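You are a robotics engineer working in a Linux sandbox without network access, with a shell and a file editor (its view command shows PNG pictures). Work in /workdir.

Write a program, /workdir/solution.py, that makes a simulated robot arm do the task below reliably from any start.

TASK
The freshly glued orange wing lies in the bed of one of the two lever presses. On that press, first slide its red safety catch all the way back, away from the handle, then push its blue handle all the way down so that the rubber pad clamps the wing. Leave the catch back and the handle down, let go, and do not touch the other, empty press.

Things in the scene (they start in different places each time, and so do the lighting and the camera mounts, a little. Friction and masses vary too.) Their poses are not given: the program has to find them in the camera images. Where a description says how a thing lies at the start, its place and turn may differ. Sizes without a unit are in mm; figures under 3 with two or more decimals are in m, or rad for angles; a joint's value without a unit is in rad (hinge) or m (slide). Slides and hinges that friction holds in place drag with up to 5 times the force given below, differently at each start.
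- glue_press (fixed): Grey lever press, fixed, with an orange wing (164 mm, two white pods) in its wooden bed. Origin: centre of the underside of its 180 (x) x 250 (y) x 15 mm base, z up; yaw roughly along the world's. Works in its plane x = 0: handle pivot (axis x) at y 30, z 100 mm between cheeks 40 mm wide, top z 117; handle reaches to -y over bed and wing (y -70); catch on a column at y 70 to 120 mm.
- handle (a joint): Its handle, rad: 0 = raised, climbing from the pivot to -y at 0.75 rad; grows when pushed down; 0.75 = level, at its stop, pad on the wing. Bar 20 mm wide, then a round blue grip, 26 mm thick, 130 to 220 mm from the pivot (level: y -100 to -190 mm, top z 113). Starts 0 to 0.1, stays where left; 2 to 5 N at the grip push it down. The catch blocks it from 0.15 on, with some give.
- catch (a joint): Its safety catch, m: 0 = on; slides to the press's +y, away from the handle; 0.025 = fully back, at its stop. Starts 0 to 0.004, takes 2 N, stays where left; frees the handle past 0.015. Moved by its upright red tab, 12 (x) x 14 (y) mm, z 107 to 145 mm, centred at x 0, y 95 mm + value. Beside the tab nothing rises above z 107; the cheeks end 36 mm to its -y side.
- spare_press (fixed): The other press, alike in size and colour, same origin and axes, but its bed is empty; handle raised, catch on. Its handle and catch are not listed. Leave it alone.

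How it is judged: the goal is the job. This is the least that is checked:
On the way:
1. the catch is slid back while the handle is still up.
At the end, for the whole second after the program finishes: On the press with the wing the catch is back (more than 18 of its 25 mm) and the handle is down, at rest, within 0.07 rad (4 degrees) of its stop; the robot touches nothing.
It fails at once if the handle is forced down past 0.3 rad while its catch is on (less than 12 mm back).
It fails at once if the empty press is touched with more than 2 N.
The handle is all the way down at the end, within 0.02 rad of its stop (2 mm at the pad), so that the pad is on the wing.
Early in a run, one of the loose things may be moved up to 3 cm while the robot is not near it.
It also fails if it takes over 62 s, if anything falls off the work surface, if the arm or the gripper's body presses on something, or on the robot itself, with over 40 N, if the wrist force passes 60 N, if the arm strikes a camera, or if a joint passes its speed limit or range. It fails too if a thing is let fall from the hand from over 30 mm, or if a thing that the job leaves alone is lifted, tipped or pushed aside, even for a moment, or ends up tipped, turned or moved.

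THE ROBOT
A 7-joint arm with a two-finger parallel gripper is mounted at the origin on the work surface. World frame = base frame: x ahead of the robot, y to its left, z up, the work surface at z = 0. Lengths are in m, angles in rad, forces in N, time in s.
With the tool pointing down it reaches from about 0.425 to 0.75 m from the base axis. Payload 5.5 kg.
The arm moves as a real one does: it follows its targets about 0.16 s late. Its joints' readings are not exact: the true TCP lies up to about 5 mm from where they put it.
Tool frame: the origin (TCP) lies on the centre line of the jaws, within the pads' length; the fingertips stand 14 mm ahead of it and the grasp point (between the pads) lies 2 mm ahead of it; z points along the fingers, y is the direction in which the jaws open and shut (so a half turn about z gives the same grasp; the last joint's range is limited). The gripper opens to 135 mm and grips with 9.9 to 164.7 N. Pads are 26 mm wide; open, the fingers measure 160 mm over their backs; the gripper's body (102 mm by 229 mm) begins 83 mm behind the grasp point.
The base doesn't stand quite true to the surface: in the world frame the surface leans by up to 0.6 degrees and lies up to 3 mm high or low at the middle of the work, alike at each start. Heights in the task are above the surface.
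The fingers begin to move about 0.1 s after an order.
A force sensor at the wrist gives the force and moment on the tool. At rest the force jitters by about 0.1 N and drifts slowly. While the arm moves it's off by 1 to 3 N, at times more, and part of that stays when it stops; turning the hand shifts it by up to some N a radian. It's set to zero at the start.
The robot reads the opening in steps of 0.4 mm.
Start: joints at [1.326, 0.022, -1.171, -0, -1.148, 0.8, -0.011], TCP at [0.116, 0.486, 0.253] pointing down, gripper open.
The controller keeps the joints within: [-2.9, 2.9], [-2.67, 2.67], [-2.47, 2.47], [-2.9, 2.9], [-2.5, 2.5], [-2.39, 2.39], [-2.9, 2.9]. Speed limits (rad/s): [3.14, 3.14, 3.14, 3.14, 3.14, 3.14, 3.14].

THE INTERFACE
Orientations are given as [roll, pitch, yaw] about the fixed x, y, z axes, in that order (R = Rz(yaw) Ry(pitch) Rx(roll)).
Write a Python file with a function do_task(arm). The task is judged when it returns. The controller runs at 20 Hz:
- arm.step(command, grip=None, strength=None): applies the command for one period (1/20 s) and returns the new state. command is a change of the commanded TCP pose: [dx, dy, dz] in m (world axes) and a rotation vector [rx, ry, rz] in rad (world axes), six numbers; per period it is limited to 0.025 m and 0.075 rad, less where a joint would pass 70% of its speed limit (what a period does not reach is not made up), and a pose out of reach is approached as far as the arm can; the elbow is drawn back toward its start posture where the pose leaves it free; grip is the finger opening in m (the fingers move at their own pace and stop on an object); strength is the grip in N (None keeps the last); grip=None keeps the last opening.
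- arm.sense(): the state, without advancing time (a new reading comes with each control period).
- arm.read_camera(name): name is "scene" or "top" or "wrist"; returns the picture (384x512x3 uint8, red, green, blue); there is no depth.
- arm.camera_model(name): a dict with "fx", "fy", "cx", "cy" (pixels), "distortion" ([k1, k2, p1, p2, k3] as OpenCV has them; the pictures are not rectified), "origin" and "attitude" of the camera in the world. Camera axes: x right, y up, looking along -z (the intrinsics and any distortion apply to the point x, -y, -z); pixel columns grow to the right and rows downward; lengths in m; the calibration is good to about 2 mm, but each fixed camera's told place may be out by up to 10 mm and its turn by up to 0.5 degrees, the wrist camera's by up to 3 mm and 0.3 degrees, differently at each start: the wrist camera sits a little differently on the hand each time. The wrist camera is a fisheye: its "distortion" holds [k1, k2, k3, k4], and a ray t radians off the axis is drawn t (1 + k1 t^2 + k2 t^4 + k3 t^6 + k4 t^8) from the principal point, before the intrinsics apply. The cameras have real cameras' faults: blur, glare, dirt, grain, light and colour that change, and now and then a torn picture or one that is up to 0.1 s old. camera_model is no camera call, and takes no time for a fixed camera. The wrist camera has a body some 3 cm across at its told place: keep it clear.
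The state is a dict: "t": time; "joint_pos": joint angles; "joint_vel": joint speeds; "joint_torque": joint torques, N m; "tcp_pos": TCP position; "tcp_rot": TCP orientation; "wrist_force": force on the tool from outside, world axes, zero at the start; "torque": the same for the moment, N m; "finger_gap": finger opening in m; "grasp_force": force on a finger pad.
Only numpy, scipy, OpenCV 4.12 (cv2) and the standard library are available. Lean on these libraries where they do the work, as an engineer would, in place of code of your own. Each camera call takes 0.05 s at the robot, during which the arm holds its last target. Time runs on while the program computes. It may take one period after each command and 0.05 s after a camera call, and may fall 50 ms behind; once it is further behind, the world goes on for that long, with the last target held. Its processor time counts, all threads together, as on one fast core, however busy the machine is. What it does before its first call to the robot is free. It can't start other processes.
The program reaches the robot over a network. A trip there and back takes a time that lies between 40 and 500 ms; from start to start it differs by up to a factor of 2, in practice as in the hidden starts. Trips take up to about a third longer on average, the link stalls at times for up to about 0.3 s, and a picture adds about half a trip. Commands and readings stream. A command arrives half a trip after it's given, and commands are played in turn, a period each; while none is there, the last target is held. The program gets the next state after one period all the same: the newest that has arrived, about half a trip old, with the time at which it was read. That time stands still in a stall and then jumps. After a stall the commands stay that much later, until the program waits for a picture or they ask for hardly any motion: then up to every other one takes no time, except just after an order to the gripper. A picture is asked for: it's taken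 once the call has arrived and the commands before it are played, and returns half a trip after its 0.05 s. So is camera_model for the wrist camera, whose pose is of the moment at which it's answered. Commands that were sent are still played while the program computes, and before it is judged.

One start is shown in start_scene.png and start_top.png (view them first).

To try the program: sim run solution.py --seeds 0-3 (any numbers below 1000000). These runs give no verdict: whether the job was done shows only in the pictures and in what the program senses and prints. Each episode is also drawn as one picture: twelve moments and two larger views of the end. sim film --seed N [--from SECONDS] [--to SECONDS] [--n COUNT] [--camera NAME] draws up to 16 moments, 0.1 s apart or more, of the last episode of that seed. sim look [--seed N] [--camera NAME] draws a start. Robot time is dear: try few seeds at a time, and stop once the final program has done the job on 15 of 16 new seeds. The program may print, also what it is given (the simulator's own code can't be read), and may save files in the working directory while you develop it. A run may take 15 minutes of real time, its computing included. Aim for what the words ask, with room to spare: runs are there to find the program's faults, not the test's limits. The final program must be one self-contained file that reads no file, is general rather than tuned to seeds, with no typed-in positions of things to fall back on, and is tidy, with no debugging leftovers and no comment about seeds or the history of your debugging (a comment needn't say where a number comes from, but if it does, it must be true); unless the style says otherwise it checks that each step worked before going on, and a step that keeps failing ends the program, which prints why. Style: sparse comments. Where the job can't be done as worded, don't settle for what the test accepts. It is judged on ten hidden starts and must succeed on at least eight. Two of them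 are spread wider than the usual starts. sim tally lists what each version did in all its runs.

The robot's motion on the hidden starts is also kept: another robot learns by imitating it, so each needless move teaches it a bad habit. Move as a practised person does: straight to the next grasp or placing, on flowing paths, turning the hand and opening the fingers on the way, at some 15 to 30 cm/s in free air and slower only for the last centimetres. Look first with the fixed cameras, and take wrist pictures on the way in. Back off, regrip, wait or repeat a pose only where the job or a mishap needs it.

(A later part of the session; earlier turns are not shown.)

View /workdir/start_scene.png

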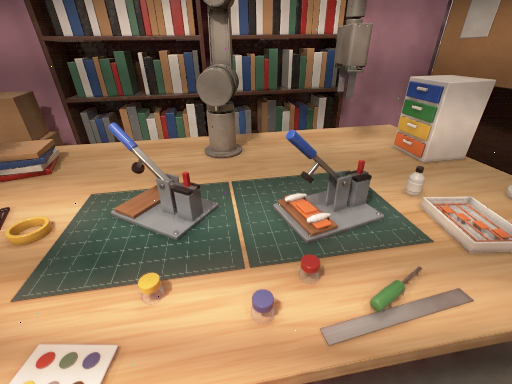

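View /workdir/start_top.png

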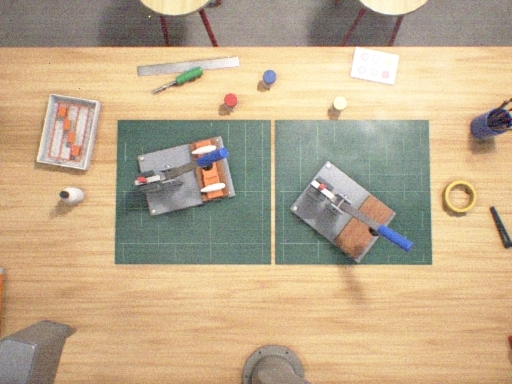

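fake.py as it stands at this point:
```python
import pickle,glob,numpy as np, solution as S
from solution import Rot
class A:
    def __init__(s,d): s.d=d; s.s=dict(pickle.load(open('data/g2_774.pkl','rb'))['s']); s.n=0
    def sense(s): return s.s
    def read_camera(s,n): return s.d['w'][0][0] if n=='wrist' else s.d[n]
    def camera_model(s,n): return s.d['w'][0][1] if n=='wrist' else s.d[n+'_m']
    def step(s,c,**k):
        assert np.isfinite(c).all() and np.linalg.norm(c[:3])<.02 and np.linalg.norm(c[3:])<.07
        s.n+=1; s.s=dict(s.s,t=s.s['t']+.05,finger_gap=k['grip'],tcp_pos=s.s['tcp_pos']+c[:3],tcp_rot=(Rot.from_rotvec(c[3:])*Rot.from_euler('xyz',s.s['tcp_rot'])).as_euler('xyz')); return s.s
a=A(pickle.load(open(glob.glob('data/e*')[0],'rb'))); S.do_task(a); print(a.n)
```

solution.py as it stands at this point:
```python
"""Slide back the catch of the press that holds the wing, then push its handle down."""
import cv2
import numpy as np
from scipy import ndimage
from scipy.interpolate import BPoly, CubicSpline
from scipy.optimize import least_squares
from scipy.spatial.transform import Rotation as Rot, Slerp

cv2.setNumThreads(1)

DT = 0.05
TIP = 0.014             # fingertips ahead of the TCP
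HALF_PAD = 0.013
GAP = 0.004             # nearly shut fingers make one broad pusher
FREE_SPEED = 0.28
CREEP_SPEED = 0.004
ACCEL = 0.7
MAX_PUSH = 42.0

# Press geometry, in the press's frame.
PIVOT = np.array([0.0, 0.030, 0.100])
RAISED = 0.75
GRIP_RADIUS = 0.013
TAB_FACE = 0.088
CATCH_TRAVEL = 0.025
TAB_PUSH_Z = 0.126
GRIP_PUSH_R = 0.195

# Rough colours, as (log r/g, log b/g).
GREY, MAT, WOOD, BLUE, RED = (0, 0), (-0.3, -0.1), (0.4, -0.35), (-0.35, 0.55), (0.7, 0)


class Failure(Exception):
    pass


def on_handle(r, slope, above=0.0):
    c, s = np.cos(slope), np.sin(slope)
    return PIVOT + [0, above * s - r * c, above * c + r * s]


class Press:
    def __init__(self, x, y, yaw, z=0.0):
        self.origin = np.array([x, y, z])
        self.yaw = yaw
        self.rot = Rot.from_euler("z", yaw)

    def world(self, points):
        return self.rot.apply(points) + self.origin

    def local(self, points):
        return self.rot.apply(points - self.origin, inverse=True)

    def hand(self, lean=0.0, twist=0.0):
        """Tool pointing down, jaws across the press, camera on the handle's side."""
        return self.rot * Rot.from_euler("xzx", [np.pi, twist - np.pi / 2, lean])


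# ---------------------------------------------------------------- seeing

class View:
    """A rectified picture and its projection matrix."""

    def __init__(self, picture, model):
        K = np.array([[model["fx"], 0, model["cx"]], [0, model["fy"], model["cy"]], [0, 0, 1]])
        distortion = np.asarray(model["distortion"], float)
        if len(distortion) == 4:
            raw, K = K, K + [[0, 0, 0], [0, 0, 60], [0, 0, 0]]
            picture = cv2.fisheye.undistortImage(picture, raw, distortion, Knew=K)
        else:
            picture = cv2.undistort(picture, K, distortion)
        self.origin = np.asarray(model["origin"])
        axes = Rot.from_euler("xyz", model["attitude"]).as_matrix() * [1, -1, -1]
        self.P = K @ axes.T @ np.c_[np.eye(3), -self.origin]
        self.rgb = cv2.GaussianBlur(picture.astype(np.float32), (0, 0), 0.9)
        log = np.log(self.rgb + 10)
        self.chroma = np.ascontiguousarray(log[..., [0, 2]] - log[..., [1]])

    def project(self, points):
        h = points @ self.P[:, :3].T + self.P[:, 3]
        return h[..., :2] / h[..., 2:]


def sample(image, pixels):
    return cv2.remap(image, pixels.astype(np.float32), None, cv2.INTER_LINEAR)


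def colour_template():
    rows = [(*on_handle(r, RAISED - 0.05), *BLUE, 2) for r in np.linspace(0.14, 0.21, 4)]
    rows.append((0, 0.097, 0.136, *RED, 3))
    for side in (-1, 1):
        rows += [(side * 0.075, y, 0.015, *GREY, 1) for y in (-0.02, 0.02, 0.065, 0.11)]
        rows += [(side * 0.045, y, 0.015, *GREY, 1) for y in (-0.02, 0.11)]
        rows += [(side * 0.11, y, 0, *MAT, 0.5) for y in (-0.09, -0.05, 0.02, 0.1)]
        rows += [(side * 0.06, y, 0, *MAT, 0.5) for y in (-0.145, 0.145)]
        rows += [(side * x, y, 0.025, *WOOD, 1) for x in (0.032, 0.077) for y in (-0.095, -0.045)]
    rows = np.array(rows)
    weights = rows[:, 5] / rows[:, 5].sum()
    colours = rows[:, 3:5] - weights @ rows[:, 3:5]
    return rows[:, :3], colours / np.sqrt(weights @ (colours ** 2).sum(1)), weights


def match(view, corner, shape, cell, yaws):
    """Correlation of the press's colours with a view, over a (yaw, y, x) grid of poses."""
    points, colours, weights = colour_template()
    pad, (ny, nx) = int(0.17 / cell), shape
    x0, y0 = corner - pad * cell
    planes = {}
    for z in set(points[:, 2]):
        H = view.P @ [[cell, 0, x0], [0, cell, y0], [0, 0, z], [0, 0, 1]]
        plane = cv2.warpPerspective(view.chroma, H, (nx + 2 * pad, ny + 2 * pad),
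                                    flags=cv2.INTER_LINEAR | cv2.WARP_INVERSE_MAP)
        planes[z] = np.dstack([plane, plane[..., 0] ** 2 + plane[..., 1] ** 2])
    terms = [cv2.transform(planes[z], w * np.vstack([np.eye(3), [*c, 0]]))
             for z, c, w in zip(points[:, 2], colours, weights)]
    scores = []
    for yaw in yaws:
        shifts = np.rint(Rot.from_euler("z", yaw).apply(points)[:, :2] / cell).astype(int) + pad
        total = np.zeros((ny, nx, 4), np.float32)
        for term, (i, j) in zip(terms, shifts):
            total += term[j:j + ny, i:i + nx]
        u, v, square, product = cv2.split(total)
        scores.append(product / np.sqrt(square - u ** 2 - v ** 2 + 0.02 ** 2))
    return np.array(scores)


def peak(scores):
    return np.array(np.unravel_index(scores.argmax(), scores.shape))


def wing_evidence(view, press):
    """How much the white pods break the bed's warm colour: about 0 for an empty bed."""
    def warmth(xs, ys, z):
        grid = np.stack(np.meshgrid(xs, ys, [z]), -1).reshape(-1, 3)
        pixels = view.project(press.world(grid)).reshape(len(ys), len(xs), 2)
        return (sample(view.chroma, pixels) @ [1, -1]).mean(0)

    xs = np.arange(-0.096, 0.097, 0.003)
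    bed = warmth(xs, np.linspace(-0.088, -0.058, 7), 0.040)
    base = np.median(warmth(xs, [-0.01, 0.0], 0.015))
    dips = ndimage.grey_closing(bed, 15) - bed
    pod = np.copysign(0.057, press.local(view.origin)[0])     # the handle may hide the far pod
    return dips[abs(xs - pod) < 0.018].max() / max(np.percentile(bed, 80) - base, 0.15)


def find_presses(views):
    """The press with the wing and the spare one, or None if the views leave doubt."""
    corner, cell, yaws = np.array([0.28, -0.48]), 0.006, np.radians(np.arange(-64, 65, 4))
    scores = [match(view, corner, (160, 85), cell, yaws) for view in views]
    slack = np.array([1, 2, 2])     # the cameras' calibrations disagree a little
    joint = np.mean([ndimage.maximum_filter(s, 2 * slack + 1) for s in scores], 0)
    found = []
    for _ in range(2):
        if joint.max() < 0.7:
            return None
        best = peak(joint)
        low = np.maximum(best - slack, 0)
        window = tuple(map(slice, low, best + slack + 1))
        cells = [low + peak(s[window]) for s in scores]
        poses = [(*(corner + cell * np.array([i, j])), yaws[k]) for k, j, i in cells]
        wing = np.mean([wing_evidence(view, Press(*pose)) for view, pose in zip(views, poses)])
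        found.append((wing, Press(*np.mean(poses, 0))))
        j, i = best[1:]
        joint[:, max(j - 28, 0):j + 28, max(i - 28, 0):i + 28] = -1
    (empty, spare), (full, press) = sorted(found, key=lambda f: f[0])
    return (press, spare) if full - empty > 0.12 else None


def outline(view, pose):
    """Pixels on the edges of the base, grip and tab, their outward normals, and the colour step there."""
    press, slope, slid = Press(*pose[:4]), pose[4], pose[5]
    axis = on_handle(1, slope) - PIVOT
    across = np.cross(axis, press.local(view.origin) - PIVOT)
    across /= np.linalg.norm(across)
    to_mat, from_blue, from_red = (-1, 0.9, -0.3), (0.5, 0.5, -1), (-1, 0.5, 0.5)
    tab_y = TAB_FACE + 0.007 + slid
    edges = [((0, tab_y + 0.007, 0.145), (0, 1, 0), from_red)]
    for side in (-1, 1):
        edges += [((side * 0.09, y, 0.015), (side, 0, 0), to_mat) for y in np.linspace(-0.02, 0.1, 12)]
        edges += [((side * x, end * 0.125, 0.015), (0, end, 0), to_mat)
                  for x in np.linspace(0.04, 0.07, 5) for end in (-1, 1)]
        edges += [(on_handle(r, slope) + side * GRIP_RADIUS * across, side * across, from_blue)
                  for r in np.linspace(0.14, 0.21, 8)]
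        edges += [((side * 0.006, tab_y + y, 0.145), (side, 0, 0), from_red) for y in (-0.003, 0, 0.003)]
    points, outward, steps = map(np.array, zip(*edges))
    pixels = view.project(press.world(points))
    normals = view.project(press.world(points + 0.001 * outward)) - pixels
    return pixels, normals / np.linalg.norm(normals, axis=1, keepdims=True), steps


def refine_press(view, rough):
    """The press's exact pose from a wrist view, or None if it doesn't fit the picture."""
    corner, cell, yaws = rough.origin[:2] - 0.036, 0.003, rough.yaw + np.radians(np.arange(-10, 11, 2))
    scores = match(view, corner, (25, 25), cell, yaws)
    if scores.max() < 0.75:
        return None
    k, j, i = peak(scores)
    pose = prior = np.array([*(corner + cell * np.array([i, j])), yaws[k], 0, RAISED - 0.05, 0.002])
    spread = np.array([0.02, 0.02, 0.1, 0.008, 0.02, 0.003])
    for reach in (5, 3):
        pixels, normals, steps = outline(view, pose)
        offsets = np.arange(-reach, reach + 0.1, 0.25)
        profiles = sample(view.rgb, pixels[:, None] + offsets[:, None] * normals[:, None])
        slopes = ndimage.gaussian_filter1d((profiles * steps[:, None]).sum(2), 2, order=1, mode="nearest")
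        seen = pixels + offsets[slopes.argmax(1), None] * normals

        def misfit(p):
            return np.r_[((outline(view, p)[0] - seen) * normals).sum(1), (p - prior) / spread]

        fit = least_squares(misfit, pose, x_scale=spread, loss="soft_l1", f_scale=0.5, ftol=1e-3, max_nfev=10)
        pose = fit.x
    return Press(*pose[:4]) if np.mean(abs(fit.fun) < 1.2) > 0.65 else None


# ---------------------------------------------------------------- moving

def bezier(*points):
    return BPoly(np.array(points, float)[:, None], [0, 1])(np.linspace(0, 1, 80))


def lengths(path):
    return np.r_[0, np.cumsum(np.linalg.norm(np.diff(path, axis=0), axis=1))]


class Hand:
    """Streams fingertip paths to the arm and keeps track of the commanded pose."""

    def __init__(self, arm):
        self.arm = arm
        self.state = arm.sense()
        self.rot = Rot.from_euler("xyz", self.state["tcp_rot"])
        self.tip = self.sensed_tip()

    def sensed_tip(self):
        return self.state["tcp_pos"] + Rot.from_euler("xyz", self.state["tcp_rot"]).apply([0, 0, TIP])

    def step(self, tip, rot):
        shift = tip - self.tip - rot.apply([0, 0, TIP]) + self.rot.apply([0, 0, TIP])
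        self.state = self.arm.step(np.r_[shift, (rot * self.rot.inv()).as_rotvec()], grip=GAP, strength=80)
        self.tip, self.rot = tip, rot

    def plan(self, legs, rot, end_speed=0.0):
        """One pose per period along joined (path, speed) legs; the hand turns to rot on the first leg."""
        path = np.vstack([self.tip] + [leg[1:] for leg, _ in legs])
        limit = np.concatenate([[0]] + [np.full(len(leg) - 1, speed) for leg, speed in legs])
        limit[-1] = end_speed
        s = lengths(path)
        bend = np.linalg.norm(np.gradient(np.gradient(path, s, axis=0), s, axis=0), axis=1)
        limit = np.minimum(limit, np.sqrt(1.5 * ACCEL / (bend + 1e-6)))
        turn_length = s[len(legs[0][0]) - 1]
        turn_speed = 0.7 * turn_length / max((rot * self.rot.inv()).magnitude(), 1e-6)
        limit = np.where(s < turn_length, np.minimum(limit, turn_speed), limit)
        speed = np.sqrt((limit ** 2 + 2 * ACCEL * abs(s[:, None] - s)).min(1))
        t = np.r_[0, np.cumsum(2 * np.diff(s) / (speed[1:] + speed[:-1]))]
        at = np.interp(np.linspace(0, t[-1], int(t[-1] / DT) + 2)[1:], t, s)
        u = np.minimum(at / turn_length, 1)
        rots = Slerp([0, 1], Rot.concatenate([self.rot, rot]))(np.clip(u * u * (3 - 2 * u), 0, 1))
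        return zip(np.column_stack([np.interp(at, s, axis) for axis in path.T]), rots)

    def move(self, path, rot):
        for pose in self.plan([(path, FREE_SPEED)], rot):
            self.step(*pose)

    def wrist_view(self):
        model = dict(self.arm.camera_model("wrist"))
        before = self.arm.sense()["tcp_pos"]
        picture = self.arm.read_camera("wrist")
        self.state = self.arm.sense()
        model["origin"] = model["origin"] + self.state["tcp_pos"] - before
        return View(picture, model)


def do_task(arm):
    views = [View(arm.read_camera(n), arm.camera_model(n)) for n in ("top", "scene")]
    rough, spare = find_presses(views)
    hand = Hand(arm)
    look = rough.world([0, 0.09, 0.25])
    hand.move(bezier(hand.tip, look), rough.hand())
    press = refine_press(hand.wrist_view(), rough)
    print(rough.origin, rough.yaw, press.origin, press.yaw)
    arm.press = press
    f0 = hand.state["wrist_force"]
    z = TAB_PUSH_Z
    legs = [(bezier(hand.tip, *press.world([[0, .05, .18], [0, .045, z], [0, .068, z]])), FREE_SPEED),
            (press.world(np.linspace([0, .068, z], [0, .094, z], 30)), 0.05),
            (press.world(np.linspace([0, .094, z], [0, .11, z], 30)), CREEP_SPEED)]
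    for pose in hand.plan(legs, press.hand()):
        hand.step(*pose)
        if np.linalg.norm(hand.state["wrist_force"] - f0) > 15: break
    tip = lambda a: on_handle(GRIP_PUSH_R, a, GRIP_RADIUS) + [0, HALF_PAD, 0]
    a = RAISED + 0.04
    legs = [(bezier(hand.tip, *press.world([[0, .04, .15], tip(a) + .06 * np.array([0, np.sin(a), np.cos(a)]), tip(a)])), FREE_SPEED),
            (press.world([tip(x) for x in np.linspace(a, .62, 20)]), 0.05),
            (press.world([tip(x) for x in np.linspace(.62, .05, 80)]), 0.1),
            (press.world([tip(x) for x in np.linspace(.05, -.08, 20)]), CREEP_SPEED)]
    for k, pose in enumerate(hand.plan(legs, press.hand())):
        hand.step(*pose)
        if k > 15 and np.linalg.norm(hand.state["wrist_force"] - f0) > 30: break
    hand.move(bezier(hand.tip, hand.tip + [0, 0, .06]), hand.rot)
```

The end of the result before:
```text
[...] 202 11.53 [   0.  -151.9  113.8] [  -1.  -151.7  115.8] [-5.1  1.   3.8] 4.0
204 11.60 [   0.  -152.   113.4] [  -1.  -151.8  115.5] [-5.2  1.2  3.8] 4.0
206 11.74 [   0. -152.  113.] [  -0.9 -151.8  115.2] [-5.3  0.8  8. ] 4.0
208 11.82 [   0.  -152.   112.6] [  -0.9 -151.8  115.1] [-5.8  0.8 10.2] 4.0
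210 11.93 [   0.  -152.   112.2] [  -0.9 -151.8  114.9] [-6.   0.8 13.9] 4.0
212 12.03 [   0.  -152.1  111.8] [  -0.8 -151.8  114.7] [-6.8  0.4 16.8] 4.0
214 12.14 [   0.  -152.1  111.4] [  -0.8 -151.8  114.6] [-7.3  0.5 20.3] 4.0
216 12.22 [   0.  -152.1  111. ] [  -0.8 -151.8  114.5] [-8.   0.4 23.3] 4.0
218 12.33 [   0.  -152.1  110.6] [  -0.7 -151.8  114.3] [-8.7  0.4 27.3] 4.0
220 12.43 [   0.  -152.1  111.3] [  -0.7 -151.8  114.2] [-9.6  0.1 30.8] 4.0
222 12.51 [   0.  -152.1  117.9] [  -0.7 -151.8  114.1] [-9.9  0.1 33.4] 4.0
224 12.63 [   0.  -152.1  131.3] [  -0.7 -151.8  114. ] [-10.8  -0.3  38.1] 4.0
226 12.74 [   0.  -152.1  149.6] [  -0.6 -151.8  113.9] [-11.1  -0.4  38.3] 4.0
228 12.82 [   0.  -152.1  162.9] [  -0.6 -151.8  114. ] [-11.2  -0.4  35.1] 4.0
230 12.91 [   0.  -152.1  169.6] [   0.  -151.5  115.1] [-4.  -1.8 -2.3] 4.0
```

```bash
cd /workdir; mkdir -p looks; time (for s in $(seq 100 179); do for c in top scene; do f=$(sim look --seed $s --camera $c | awk '{print $2}'); cp $f looks/${s}_$c.png; done; done)
cat > t4.py <<'E'
from solution import *
import pickle,glob
ds=[pickle.load(open(f,'rb')) for f in glob.glob('data/g*')]
M={n:dict(ds[0][n+'_m'],origin=np.mean([d[n+'_m']['origin'] for d in ds],0),attitude=np.mean([d[n+'_m']['attitude'] for d in ds],0)) for n in('top','scene')}
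corner, cell, yaws = np.array([0.28, -0.48]), 0.006, np.radians(np.arange(-64, 65, 4))
A=[]
for s in range(100,180):
    out=[]
    for n in M:
        v=View(cv2.imread(f'looks/{s}_{n}.png')[...,::-1].copy(),M[n]); J=match(v,corner,(160,85),cell,yaws); r=[]
        for _ in range(3):
            k,j,i=peak(J); p=(*(corner+cell*np.array([i,j])),yaws[k]); r.append((*p,J.max(),wing_evidence(v,Press(*p)))); J[:,max(j-28,0):j+28,max(i-28,0):i+28]=-1
        out.append(sorted(r[:2],key=lambda q:-q[1])+r[2:])
    o=np.array(out); A.append(o)
    print(s,o[0,:2,:3].round(2).tolist(),'sc',o[:,:,3].round(2).tolist(),'w',o[:,:2,4].round(2).tolist())
np.save('stats.npy',A)
E
python t4.py
```

```text
100 [[0.51, 0.13, -0.21], [0.57, -0.2, -0.07]] sc [[0.99, 0.98, 0.55], [0.81, 0.81, 0.76]] w [[0.96, 0.04], [0.75, 0.01]]
101 [[0.68, 0.1, -0.14], [0.4, -0.32, -0.56]] sc [[0.88, 0.94, 0.64], [0.85, 0.89, 0.79]] w [[0.01, 0.87], [0.02, 0.8]]
102 [[0.41, 0.25, -0.21], [0.51, -0.13, -0.21]] sc [[0.97, 0.96, 0.65], [0.88, 0.92, 0.73]] w [[0.84, 0.0], [0.45, 0.0]]
103 [[0.58, 0.31, -0.14], [0.57, -0.22, 0.0]] sc [[0.93, 0.99, 0.57], [0.91, 0.93, 0.82]] w [[0.0, 0.88], [0.09, 0.84]]
104 [[0.5, 0.29, 0.21], [0.45, -0.21, 0.07]] sc [[0.93, 0.97, 0.58], [0.92, 0.94, 0.68]] w [[0.95, 0.0], [0.79, 0.0]]
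105 [[0.63, 0.26, 0.21], [0.41, -0.33, 0.14]] sc [[0.94, 0.94, 0.68], [0.92, 0.91, 0.74]] w [[1.09, 0.01], [0.88, 0.0]]
106 [[0.6, 0.11, -0.07], [0.53, -0.23, 0.35]] sc [[0.89, 0.99, 0.61], [0.95, 0.93, 0.78]] w [[0.01, 0.87], [0.01, 0.79]]
107 [[0.48, 0.2, 0.07], [0.65, -0.13, 0.56]] sc [[0.98, 0.95, 0.46], [0.87, 0.85, 0.65]] w [[0.9, 0.0], [0.67, 0.06]]
108 [[0.51, 0.11, -0.07], [0.5, -0.24, 0.14]] sc [[0.97, 0.99, 0.68], [0.93, 0.95, 0.73]] w [[0.86, 0.01], [0.73, 0.0]]
109 [[0.54, 0.17, 0.07], [0.59, -0.31, -0.56]] sc [[0.94, 0.94, 0.57], [0.86, 0.75, 0.73]] w [[0.0, 0.76], [0.0, 1.18]]
110 [[0.6, 0.11, 0.35], [0.49, -0.19, -0.07]] sc [[0.87, 0.97, 0.56], [0.94, 0.91, 0.72]] w [[0.0, 1.17], [0.02, 1.04]]
111 [[0.39, 0.15, -0.28], [0.61, -0.29, 0.28]] sc [[0.86, 0.96, 0.6], [0.91, 0.91, 0.79]] w [[1.09, 0.0], [0.19, 0.08]]
112 [[0.42, 0.29, 0.07], [0.56, -0.2, 0.07]] sc [[0.95, 0.99, 0.62], [0.94, 0.96, 0.79]] w [[0.91, 0.0], [0.58, 0.0]]
113 [[0.42, 0.16, 0.0], [0.46, -0.16, -0.14]] sc [[0.98, 0.98, 0.68], [0.73, 0.72, 0.71]] w [[0.84, 0.0], [0.39, 0.05]]
114 [[0.57, 0.1, 0.14], [0.62, -0.34, -0.07]] sc [[0.91, 0.94, 0.54], [0.95, 0.91, 0.77]] w [[0.04, 0.94], [0.0, 0.79]]
115 [[0.61, 0.29, -0.07], [0.38, -0.32, -0.14]] sc [[0.82, 0.94, 0.68], [0.94, 0.8, 0.77]] w [[0.06, 0.73], [0.0, 0.62]]
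116 [[0.38, 0.25, 0.21], [0.6, -0.25, -0.35]] sc [[0.87, 0.94, 0.66], [0.89, 0.95, 0.73]] w [[0.46, 0.01], [0.77, 0.0]]
117 [[0.51, 0.16, -0.35], [0.56, -0.2, 0.0]] sc [[0.99, 0.98, 0.61], [0.91, 0.96, 0.74]] w [[0.89, 0.05], [0.93, 0.01]]
118 [[0.55, 0.18, 0.35], [0.51, -0.18, -0.35]] sc [[0.91, 0.98, 0.6], [0.9, 0.92, 0.7]] w [[0.01, 0.9], [0.0, 1.0]]
119 [[0.55, 0.23, -0.35], [0.65, -0.25, -0.35]] sc [[0.99, 0.94, 0.58], [0.9, 0.91, 0.74]] w [[0.92, 0.0], [0.71, 0.01]]
120 [[0.59, 0.24, -0.07], [0.42, -0.11, 0.21]] sc [[0.89, 0.92, 0.56], [0.92, 0.93, 0.7]] w [[0.89, 0.04], [0.8, 0.01]]
121 [[0.51, 0.28, -0.21], [0.42, -0.11, -0.21]] sc [[0.98, 0.97, 0.64], [0.9, 0.95, 0.75]] w [[0.89, 0.02], [0.88, 0.01]]
122 [[0.59, 0.19, 0.07], [0.57, -0.23, -0.21]] sc [[0.87, 0.98, 0.66], [0.91, 0.94, 0.76]] w [[0.91, 0.02], [0.76, 0.01]]
123 [[0.48, 0.26, 0.07], [0.56, -0.17, -0.14]] sc [[0.97, 0.96, 0.66], [0.93, 0.89, 0.73]] w [[0.0, 0.76], [0.01, 0.76]]
124 [[0.56, 0.3, 0.49], [0.51, -0.31, 0.35]] sc [[0.94, 0.97, 0.53], [0.9, 0.9, 0.71]] w [[0.0, 1.08], [0.02, 0.76]]
125 [[0.63, 0.17, -0.21], [0.56, -0.13, 0.49]] sc [[0.86, 0.98, 0.7], [0.92, 0.95, 0.72]] w [[0.95, 0.0], [0.95, 0.0]]
126 [[0.42, 0.18, 0.49], [0.52, -0.15, 0.42]] sc [[0.95, 0.99, 0.63], [0.9, 0.95, 0.75]] w [[0.99, 0.0], [0.83, 0.0]]
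127 [[0.57, 0.17, 0.42], [0.45, -0.26, 0.21]] sc [[0.88, 0.98, 0.67], [0.92, 0.87, 0.73]] w [[0.93, 0.01], [0.88, 0.0]]
128 [[0.59, 0.22, 0.28], [0.59, -0.16, 0.28]] sc [[0.89, 0.98, 0.64], [0.91, 0.9, 0.73]] w [[0.0, 0.86], [0.04, 0.61]]
129 [[0.41, 0.13, -0.35], [0.49, -0.19, 0.63]] sc [[0.96, 0.98, 0.58], [0.89, 0.79, 0.77]] w [[0.0, 0.78], [0.0, 0.01]]
130 [[0.55, 0.26, 0.0], [0.56, -0.16, -0.21]] sc [[0.89, 0.96, 0.69], [0.92, 0.91, 0.73]] w [[0.0, 0.89], [0.09, 0.75]]
131 [[0.47, 0.22, -0.35], [0.54, -0.16, 0.0]] sc [[0.98, 0.98, 0.56], [0.88, 0.79, 0.7]] w [[0.89, 0.0], [0.66, 0.62]]
132 [[0.49, 0.19, 0.0], [0.46, -0.25, 0.35]] sc [[0.98, 0.99, 0.71], [0.95, 0.92, 0.71]] w [[0.01, 0.86], [0.0, 0.63]]
133 [[0.6, 0.29, 0.28], [0.58, -0.36, -0.07]] sc [[0.89, 0.95, 0.61], [0.78, 0.94, 0.78]] w [[0.84, 0.0], [0.0, 0.05]]
134 [[0.56, 0.09, -0.35], [0.55, -0.25, -0.07]] sc [[0.95, 0.97, 0.68], [0.93, 0.93, 0.73]] w [[0.01, 1.01], [0.02, 0.93]]
135 [[0.56, 0.19, 0.28], [0.47, -0.19, 0.35]] sc [[0.89, 0.99, 0.67], [0.92, 0.92, 0.78]] w [[0.93, 0.0], [0.83, 0.01]]
136 [[0.52, 0.19, 0.21], [0.66, -0.18, -0.21]] sc [[0.97, 0.93, 0.51], [0.84, 0.92, 0.75]] w [[0.83, 0.01], [0.84, 0.01]]
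137 [[0.66, 0.25, 0.28], [0.6, -0.25, 0.21]] sc [[0.94, 0.99, 0.56], [0.92, 0.94, 0.78]] w [[0.94, 0.03], [1.04, 0.0]]
138 [[0.55, 0.23, 0.42], [0.65, -0.15, -0.42]] sc [[0.9, 0.88, 0.66], [0.87, 0.91, 0.75]] w [[0.89, 0.01], [1.2, 0.0]]
139 [[0.44, 0.29, -0.14], [0.66, -0.14, 0.21]] sc [[0.97, 0.9, 0.69], [0.94, 0.9, 0.78]] w [[0.94, 0.01], [0.55, 0.02]]
140 [[0.62, 0.17, 0.07], [0.41, -0.29, -0.07]] sc [[0.85, 0.95, 0.61], [0.93, 0.95, 0.76]] w [[0.91, 0.01], [1.0, 0.0]]
141 [[0.5, 0.2, -0.14], [0.61, -0.35, 0.0]] sc [[0.99, 0.95, 0.59], [0.94, 0.87, 0.8]] w [[0.0, 0.9], [0.07, 0.93]]
142 [[0.51, 0.17, -0.49], [0.58, -0.19, 0.56]] sc [[0.99, 0.98, 0.62], [0.84, 0.92, 0.78]] w [[0.0, 0.9], [0.0, 0.78]]
143 [[0.5, 0.2, -0.28], [0.66, -0.18, 0.14]] sc [[0.99, 0.89, 0.46], [0.9, 0.89, 0.78]] w [[0.91, 0.01], [0.3, 0.0]]
144 [[0.56, 0.29, 0.21], [0.38, -0.26, -0.21]] sc [[0.85, 0.94, 0.65], [0.84, 0.92, 0.69]] w [[0.0, 0.85], [0.0, 0.62]]
145 [[0.56, 0.31, 0.0], [0.51, -0.08, 0.35]] sc [[0.86, 0.99, 0.69], [0.94, 0.91, 0.74]] w [[0.02, 0.86], [0.02, 0.82]]
146 [[0.44, 0.14, 0.14], [0.52, -0.28, 0.14]] sc [[0.98, 0.99, 0.6], [0.88, 0.91, 0.68]] w [[0.95, 0.0], [0.56, 0.15]]
147 [[0.63, 0.16, -0.35], [0.58, -0.15, 0.42]] sc [[0.82, 0.97, 0.6], [0.9, 0.84, 0.72]] w [[0.0, 0.85], [0.01, 1.06]]
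148 [[0.42, 0.24, -0.21], [0.54, -0.18, 0.42]] sc [[0.96, 0.96, 0.65], [0.93, 0.92, 0.82]] w [[0.02, 1.0], [0.0, 0.99]]
149 [[0.59, 0.14, 0.35], [0.6, -0.33, 0.0]] sc [[0.9, 0.95, 0.58], [0.84, 0.95, 0.73]] w [[0.91, 0.0], [1.01, 0.03]]
150 [[0.48, 0.19, -0.28], [0.58, -0.13, 0.07]] sc [[0.97, 0.98, 0.65], [0.74, 0.82, 0.72]] w [[0.93, 0.0], [0.0, 0.0]]
151 [[0.43, 0.17, 0.14], [0.6, -0.2, 0.35]] sc [[0.93, 0.97, 0.66], [0.94, 0.92, 0.77]] w [[0.0, 0.86], [0.0, 0.93]]
152 [[0.63, 0.07, -0.35], [0.47, -0.29, -0.28]] sc [[0.86, 0.98, 0.53], [0.93, 0.93, 0.75]] w [[0.0, 0.86], [0.0, 1.01]]
153 [[0.49, 0.11, 0.42], [0.48, -0.25, 0.0]] sc [[0.96, 0.96, 0.58], [0.84, 0.88, 0.74]] w [[0.89, 0.0], [0.85, 0.04]]
154 [[0.45, 0.11, -0.42], [0.65, -0.22, 0.35]] sc [[0.98, 0.95, 0.59], [0.91, 0.88, 0.76]] w [[0.97, 0.0], [0.79, 0.0]]
155 [[0.49, 0.37, 0.21], [0.55, -0.23, 0.14]] sc [[0.82, 0.98, 0.64], [0.83, 0.93, 0.78]] w [[0.86, 0.02], [0.97, 0.02]]
156 [[0.5, 0.26, 0.56], [0.54, -0.1, -0.14]] sc [[0.88, 0.94, 0.65], [0.91, 0.91, 0.76]] w [[0.0, 0.86], [0.04, 0.68]]
157 [[0.51, 0.14, 0.21], [0.62, -0.24, 0.0]] sc [[0.97, 0.96, 0.59], [0.94, 0.93, 0.73]] w [[0.0, 0.85], [0.01, 0.95]]
158 [[0.57, 0.17, 0.56], [0.56, -0.17, 0.35]] sc [[0.87, 0.99, 0.64], [0.97, 0.91, 0.72]] w [[0.0, 0.86], [0.0, 0.84]]
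159 [[0.44, 0.14, 0.0], [0.6, -0.29, -0.07]] sc [[0.99, 0.96, 0.58], [0.91, 0.87, 0.78]] w [[0.0, 0.84], [0.0, 0.69]]
160 [[0.63, 0.18, -0.49], [0.62, -0.33, 0.35]] sc [[0.89, 0.94, 0.56], [0.94, 0.8, 0.79]] w [[0.01, 0.9], [0.0, 0.0]]
161 [[0.39, 0.22, -0.21], [0.61, -0.28, 0.07]] sc [[0.95, 0.96, 0.61], [0.95, 0.95, 0.78]] w [[0.0, 0.84], [0.0, 0.96]]
162 [[0.52, 0.14, 0.0], [0.58, -0.25, 0.49]] sc [[0.97, 0.98, 0.67], [0.95, 0.92, 0.8]] w [[0.04, 0.87], [0.0, 0.94]]
163 [[0.58, 0.29, 0.0], [0.54, -0.14, 0.14]] sc [[0.83, 0.99, 0.63], [0.92, 0.95, 0.72]] w [[0.93, 0.0], [0.94, 0.0]]
164 [[0.59, 0.16, -0.14], [0.57, -0.31, -0.21]] sc [[0.88, 0.97, 0.63], [0.92, 0.95, 0.8]] w [[0.72, 0.01], [0.71, 0.0]]
165 [[0.58, 0.32, 0.42], [0.64, -0.32, 0.35]] sc [[0.91, 0.94, 0.54], [0.84, 0.85, 0.79]] w [[0.85, 0.0], [1.2, 0.07]]
166 [[0.44, 0.26, 0.35], [0.56, -0.08, -0.35]] sc [[0.95, 0.91, 0.65], [0.95, 0.91, 0.78]] w [[0.03, 0.89], [0.0, 1.04]]
167 [[0.59, 0.19, -0.63], [0.63, -0.26, -0.14]] sc [[0.97, 0.91, 0.46], [0.9, 0.91, 0.74]] w [[0.99, 0.01], [0.92, 0.0]]
168 [[0.59, 0.11, 0.28], [0.5, -0.24, -0.07]] sc [[0.88, 0.98, 0.56], [0.93, 0.95, 0.74]] w [[0.87, 0.0], [0.88, 0.02]]
169 [[0.53, 0.28, 0.35], [0.52, -0.11, 0.63]] sc [[0.88, 0.99, 0.61], [0.79, 0.77, 0.75]] w [[0.9, 0.0], [0.11, 0.32]]
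170 [[0.45, 0.17, -0.14], [0.52, -0.16, 0.35]] sc [[0.99, 0.97, 0.72], [0.94, 0.92, 0.66]] w [[0.0, 0.88], [0.04, 1.31]]
171 [[0.6, 0.26, -0.28], [0.46, -0.25, -0.07]] sc [[0.95, 0.99, 0.55], [0.92, 0.94, 0.68]] w [[0.94, 0.0], [0.87, 0.0]]
172 [[0.56, 0.34, 0.07], [0.44, -0.3, -0.07]] sc [[0.81, 0.99, 0.7], [0.91, 0.81, 0.72]] w [[0.01, 0.81], [0.0, 0.93]]
173 [[0.54, 0.28, -0.42], [0.48, -0.09, -0.07]] sc [[0.99, 0.98, 0.58], [0.94, 0.9, 0.73]] w [[0.01, 0.91], [0.0, 0.76]]
174 [[0.5, 0.19, 0.28], [0.56, -0.3, 0.21]] sc [[0.94, 0.98, 0.69], [0.93, 0.85, 0.78]] w [[0.01, 0.84], [0.0, 0.52]]
175 [[0.55, 0.3, -0.07], [0.5, -0.31, -0.42]] sc [[0.95, 0.96, 0.58], [0.95, 0.88, 0.77]] w [[0.03, 0.83], [0.0, 0.74]]
176 [[0.57, 0.22, -0.07], [0.43, -0.18, 0.0]] sc [[0.94, 0.98, 0.73], [0.85, 0.93, 0.85]] w [[0.89, 0.04], [0.78, 0.0]]
177 [[0.43, 0.28, 0.7], [0.54, -0.33, 0.0]] sc [[0.77, 0.96, 0.67], [0.86, 0.92, 0.74]] w [[0.0, 0.83], [0.0, 0.84]]
178 [[0.59, 0.11, 0.14], [0.59, -0.29, 0.14]] sc [[0.88, 0.97, 0.53], [0.94, 0.88, 0.76]] w [[0.01, 0.84], [0.0, 1.04]]
179 [[0.46, 0.22, -0.14], [0.56, -0.23, 0.07]] sc [[0.98, 0.99, 0.67], [0.93, 0.93, 0.74]] w [[0.94, 0.0], [0.75, 0.02]]

real	3m19.735s
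user	0m4.952s
sys	0m1.448s
```

```bash
cd /workdir; python - <<'E'
s=open('solution.py').read()
s=s[:s.index('    def move(self')]
s=s.replace('''CREEP_SPEED = 0.004
ACCEL = 0.7
MAX_PUSH = 42.0
''','''FEEL_SPEED = 0.04
CREEP_SPEED = 0.0015
ACCEL = 0.7
FEEL_ZONE = 0.012       # a stop is felt for from this far before its expected place
STOP_DOUBT = 0.005
STOP_RANGE = 0.009      # resistance further than this from that place is not the stop
STOP_FORCE = 8.0        # over the sliding drag
MAX_FORCE = 48.0
''')
s=s.replace("GRIP_PUSH_R = 0.195","GRIP_PUSH_R = 0.185")
s=s.replace('''        """Tool pointing down, jaws across the press, camera on the handle's side."""
        return self.rot * Rot.from_euler("xzx", [np.pi, twist - np.pi / 2, lean])
''','''        """Tool pointing down, jaws across the press, camera on the handle's side; it leans toward the handle."""
        return self.rot * Rot.from_euler("xyz", [np.pi, lean, twist - np.pi / 2])

    def clearance(self, tips, rot, boxes=HAND_BOXES):
        """Least distance from the raised handle to the hand, held at rot at each of the tips."""
        handle = self.world([on_handle(r, slope) for r in np.linspace(0.04, 0.22, 10)
                             for slope in (RAISED, RAISED - 0.1)])
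        points = rot.apply((handle - tips[:, None]).reshape(-1, 3), inverse=True)
        return min(np.linalg.norm(points - np.clip(points, *box), axis=1).min() for box in boxes) - GRIP_RADIUS
''')
s=s.replace('''# Press geometry,''','''# Corners of the hand's parts, in tool axes from the fingertips.
FINGERS = (-0.015, -0.03, -0.095), (0.015, 0.03, 0)
BODY = (-0.051, -0.115, -0.3), (0.051, 0.115, -0.092)
CAMERA = (0.05, -0.003, -0.215), (0.103, 0.037, -0.174)
HAND_BOXES = FINGERS, BODY, CAMERA

# Press geometry,''')
s=s.replace('''    joint = np.mean([ndimage.maximum_filter(s, 2 * slack + 1) for s in scores], 0)''','''    joint = sum(w * ndimage.maximum_filter(s, 2 * slack + 1) for s, w in zip(scores, weights))''')
s=s.replace("def find_presses(views):","def find_presses(views, weights):")
s=s.replace("wing = np.mean([wing_evidence(view, Press(*pose)) for view, pose in zip(views, poses)])","wing = np.dot(weights, [wing_evidence(view, Press(*pose)) for view, pose in zip(views, poses)])")
s=s.replace("Press(*np.mean(poses, 0))","Press(*np.dot(weights, poses))").replace("full - empty > 0.12","full - empty > 0.15")
s+='''    def move(self, path, rot):
        for pose in self.plan([(path, FREE_SPEED)], rot):
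            self.step(*pose)

    def push_to_stop(self, legs, rot, stop, direction, stiffness):
        """Follow the legs, then feel on along direction. Returns what went wrong, or None at the stop."""
        planned, drags = self.plan(legs, rot, FEEL_SPEED), []
        while True:
            left = (stop - self.sensed_tip()) @ direction
            force = -self.state["wrist_force"] @ direction
            if np.linalg.norm(self.state["wrist_force"]) > MAX_FORCE:
                return None if abs(left) < STOP_RANGE and force > MAX_FORCE / 2 else "it is blocked"
            if left > STOP_RANGE and np.linalg.norm(stop - self.sensed_tip()) < 0.02:
                drags.append(force)
            pose = next(planned, None)
            if pose is None:
                drag = max(np.median(drags) if drags else force, 0)
                if left < STOP_RANGE and force > drag + STOP_FORCE:
                    return None
                to_go = (stop - self.tip) @ direction
                if left < -STOP_RANGE or to_go < -0.025:
                    return "no stop was felt"
                # Readings come late, so the force is bounded by how far the command leads the sensed tip.
                lead = min(drag + 20, 38) / stiffness
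                room = to_go - min(left, STOP_DOUBT) + lead
                pose = self.tip + direction * DT * np.clip(room / 0.15, CREEP_SPEED, FEEL_SPEED), rot
            self.step(*pose)

    def wrist_view(self):
        # Asking for the pose first lets the arm settle before the picture is taken.
        model = dict(self.arm.camera_model("wrist"))
        before = self.arm.sense()["tcp_pos"]
        picture = self.arm.read_camera("wrist")
        self.state = self.arm.sense()
        model["origin"] = model["origin"] + self.state["tcp_pos"] - before
        if np.linalg.norm(self.sensed_tip() - self.tip) > 0.003:
            self.adopt_sensed_pose()
        return View(picture, model)


# ---------------------------------------------------------------- the job

def survey(arm):
    for _ in range(3):
        views = [View(arm.read_camera(name), arm.camera_model(name)) for name in ("top", "scene")]
        presses = find_presses(views, weights=(0.65, 0.35))
        if presses:
            return presses
    raise Failure("the fixed cameras don't show two presses with a wing in one of them")


def way_in(start, press, spare, aside):
    """The lowest path to a viewpoint over the catch that keeps clear of the spare's handle."""
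    for y, z, crest in ((0.11, 0.25, 0.25), (0.10, 0.27, 0.30), (0.09, 0.29, 0.32), (0.09, 0.31, 0.35)):
        points = np.linspace(start, press.world([aside, y, z]), 4)
        for point in points[1:3]:
            point[:2] *= max(1, 0.45 / np.hypot(*point[:2]))
            point[2] = crest
        path = bezier(*points)
        if spare.clearance(path, press.hand()) > 0.035:
            break
    return path


def look_closely(hand, rough, spare):
    for aside in (0.0, 0.03, -0.03):
        hand.move(way_in(hand.tip, rough, spare, aside), rough.hand())
        view = hand.wrist_view()
        press = refine_press(view, rough)
        if press and wing_evidence(view, press) > 0.2:
            return press
    raise Failure("the wrist camera doesn't find the press with the wing")


def catch_posture(press, spare):
    """The least lean and twist that keep the hand clear of both handles while it slides the catch."""
    tips = press.world([[0, 0.08, 0.21], [0, 0.06, 0.16]] + [[0, y, TAB_PUSH_Z] for y in (0.06, 0.08, 0.102)])

    def margin(posture):
        rot = press.hand(*posture)
        return min(spare.clearance(tips, rot) - 0.035, press.clearance(tips, rot, (BODY, CAMERA)) - 0.02)

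    postures = sorted(((lean, twist) for lean in np.linspace(0, 0.4, 6) for twist in np.linspace(-0.45, 0.45, 7)),
                      key=lambda p: np.hypot(*p))
    return next((p for p in postures if margin(p) > 0), None) or max(postures, key=margin)


def slide_catch(hand, rough, spare):
    for _ in range(3):
        press = look_closely(hand, rough, spare)
        lean, twist = catch_posture(press, spare)
        touch = TAB_FACE - HALF_PAD * np.cos(lean) / np.cos(twist) - 0.006 * abs(np.tan(twist))
        behind, start, feel, stop = press.world(
            [[0, touch + y, TAB_PUSH_Z] for y in (-0.024, -0.005, CATCH_TRAVEL - FEEL_ZONE, CATCH_TRAVEL)])
        legs = [(bezier(hand.tip, press.world([0, 0.06, 0.19]), behind, start), FREE_SPEED),
                (np.linspace(start, feel, 20), 0.06)]
        fault = hand.push_to_stop(legs, press.hand(lean, twist), stop, press.rot.apply([0, 1, 0]), 5000)
        if not fault:
            return press
        print(f"catch: {fault}")
        hand.move(bezier(hand.tip, *press.world([[0, 0.06, 0.15], [0, 0.06, 0.2]])), hand.rot)
    raise Failure(f"the catch won't slide back: {fault}")


def lower_handle(hand, press):
    def tip_at(slope):
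        return press.world(on_handle(GRIP_PUSH_R, slope, GRIP_RADIUS) + [0, HALF_PAD, 0])

    def arc(high, low):
        return np.array([tip_at(slope) for slope in np.linspace(high, low, 40)])

    above, touching = RAISED + 0.04, RAISED - 0.11
    swing = tip_at(above) + press.rot.apply([0, np.sin(above), np.cos(above)]) * 0.06
    for _ in range(2):
        legs = [(bezier(hand.tip, hand.tip + press.rot.apply([0, -0.06, 0.025]), swing, tip_at(above)), FREE_SPEED),
                (arc(above, touching), 0.07),
                (arc(touching, FEEL_ZONE / GRIP_PUSH_R), 0.13)]
        fault = hand.push_to_stop(legs, press.hand(), tip_at(0), np.array([0, 0, -1.0]), 9000)
        if not fault:
            return
        print(f"handle: {fault}")
        hand.move(bezier(hand.tip, hand.tip + [0, 0, 0.06], swing), hand.rot)
    raise Failure(f"the handle won't go down: {fault}")


def let_go(hand):
    hand.move(bezier(hand.tip, hand.tip + [0, 0, 0.05]), hand.rot)
    for _ in range(30):
        if np.linalg.norm(hand.sensed_tip() - hand.tip) < 0.02 and np.linalg.norm(hand.state["wrist_force"]) < 8:
            return
        hand.step(hand.tip, hand.rot)
    raise Failure("the hand didn't come clear of the handle")


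def do_task(arm):
    try:
        rough, spare = survey(arm)
        hand = Hand(arm)
        press = slide_catch(hand, rough, spare)
        lower_handle(hand, press)
        let_go(hand)
        print("done: catch back, handle down")
    except Failure as failure:
        print(f"stopped: {failure}")
'''
s=s.replace('''        self.state = arm.sense()
        self.rot =''','''        self.state = arm.sense()
        self.adopt_sensed_pose()

    def adopt_sensed_pose(self):
        self.rot =''')
open('solution.py','w').write(s)
E
cat > t5.py <<'E'
from solution import *
import time
A=np.load('stats.npy')
for s,o in enumerate(A):
    l,r=[Press(*q[:3]) for q in o[0,:2]]
    t=time.process_time(); po=catch_posture(r,l); t=time.process_time()-t
    tips=r.world([[0,y,.126] for y in(.06,.08,.102)]); p=way_in(np.array([.116,.486,.238]),r,l,0)
    if np.hypot(*po)>.01: print(s+100,'wingR' if o[0,1,4]>.3 else '',np.round(po,2),'%.3f -> %.3f own %.3f way %.3f z %.2f t %.3f'%(l.clearance(tips,r.hand()),l.clearance(tips,r.hand(*po)),r.clearance(tips,r.hand(*po),(BODY,CAMERA)),l.clearance(p,r.hand()),p[-1,2],t))
R=[]
for s,o in enumerate(A):
    p=Press(*o[0,o[0,:2,4].argmax(),:3]); R.append((round(np.hypot(*p.world([0,-.142,0])[:2]),2),round(np.hypot(*p.world([0,.11,0])[:2]),2),s+100))
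R.sort(); print(np.array(R[:4]+R[-4:]).tolist()); R.sort(key=lambda r:r[1]); print(np.array(R[:4]+R[-4:]).tolist())
E
python t5.py; python fake.py
cat > summ.py <<'E'
import pickle,sys,numpy as np, solution as S
from solution import *
np.set_printoptions(suppress=True,linewidth=200)
ol=S.least_squares; F=[]
def l(*a,**k):
    f=ol(*a,**k); F.append(f); return f
S.least_squares=l
om=S.match; M=[]
def m(*a): r=om(*a); M.append(r.max()); return r
S.match=m
for fn in sys.argv[1:]:
    d=pickle.load(open(fn,'rb'))
    vs=[View(a[1],b[1]) for a,b in zip(d['pics'],d['models'])]; ro,sp=find_presses(vs[:2],(.65,.35)); refine_press(vs[2],ro)
    o,y=d['P'][-1]; p=Press(o[0],o[1],y,o[2])
    rots=[Rot.from_euler('xyz',s['tcp_rot']) for c,s in d['log']]
    T=np.array([s['tcp_pos']+r.apply([0,0,TIP]) for (c,s),r in zip(d['log'],rots)]); L=p.local(T)*1e3
    C=p.local(np.array([c+r.apply([0,0,TIP]) for (c,s),r in zip(d['log'],rots)]))*1e3
    f=p.rot.inv().apply([s['wrist_force'] for c,s in d['log']])
    print(fn[5:],o.round(3),'%.2f'%y,'npic',len(vs),'rough err',(p.local(ro.origin)[:2]*1e3).round(),'%.2f'%(ro.yaw-y),'ncc %.2f inl %.2f wing %.2f'%(M[-1],np.mean(abs(F[-1].fun)<1.2),wing_evidence(vs[2],p)),'clear %.3f'%min(sp.clearance(t[None],r) for t,r in zip(T,rots)))
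    for nm,msk,ax,sg in(('catch',(L[:,1]>60)&(L[:,2]<135),1,1),('handle',(L[:,1]<-120)&(L[:,2]<150),2,-1)):
        if not msk.any(): continue
        x=sg*L[msk,ax]; ff=-sg*f[msk,ax]; k=ff.argmax(); dr=np.median(ff[:k][(x[:k]<x[k]-4)&(x[:k]>x[k]-18)]); j=k
        while j>0 and ff[j]>dr+3: j-=1
        cm=(sg*C[(C[:,2]<135)&((C[:,1]>60) if sg>0 else (C[:,1]<-120)),ax]).max()
        print('    %s r %.2f drag %.1f stop at %.1f peak %.1f |F| %.1f k %.1f lat %.1f'%(nm,np.hypot(*T[msk][k,:2]),dr,sg*x[j],ff[k],np.linalg.norm(f[msk],axis=1).max(),ff[k]/(cm-x[j]),f[msk][k,0]))
E
```

```text
100  [0.08 0.15] 0.015 -> 0.038 own 0.050 way 0.039 z 0.29 t 0.002
106 wingR [ 0.16 -0.3 ] -0.003 -> 0.042 own 0.040 way 0.077 z 0.25 t 0.004
110 wingR [ 0.   -0.15] 0.030 -> 0.037 own 0.058 way 0.087 z 0.25 t 0.001
113  [0.24 0.3 ] 0.000 -> 0.039 own 0.031 way 0.037 z 0.29 t 0.004
125  [ 0.32 -0.45] -0.013 -> 0.038 own 0.020 way 0.071 z 0.25 t 0.015
126  [ 0.08 -0.  ] 0.032 -> 0.040 own 0.051 way 0.040 z 0.29 t 0.000
134 wingR [ 0.08 -0.  ] 0.031 -> 0.039 own 0.051 way 0.039 z 0.29 t 0.000
147 wingR [ 0.24 -0.3 ] -0.007 -> 0.036 own 0.031 way 0.039 z 0.25 t 0.004
150  [0.   0.15] 0.025 -> 0.040 own 0.058 way 0.043 z 0.29 t 0.001
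166 wingR [0.08 0.15] 0.017 -> 0.038 own 0.050 way 0.043 z 0.29 t 0.001
[[0.35, 0.49, 111.0], [0.39, 0.54, 154.0], [0.4, 0.56, 102.0], [0.42, 0.5, 113.0], [0.75, 0.62, 161.0], [0.78, 0.67, 114.0], [0.79, 0.66, 141.0], [0.82, 0.63, 160.0]]
[[0.53, 0.43, 144.0], [0.65, 0.44, 129.0], [0.58, 0.45, 115.0], [0.64, 0.45, 132.0], [0.61, 0.71, 125.0], [0.67, 0.71, 105.0], [0.71, 0.72, 137.0], [0.57, 0.73, 171.0]]
catch: no stop was felt
catch: no stop was felt
catch: no stop was felt
stopped: the catch won't slide back: no stop was felt
225
```

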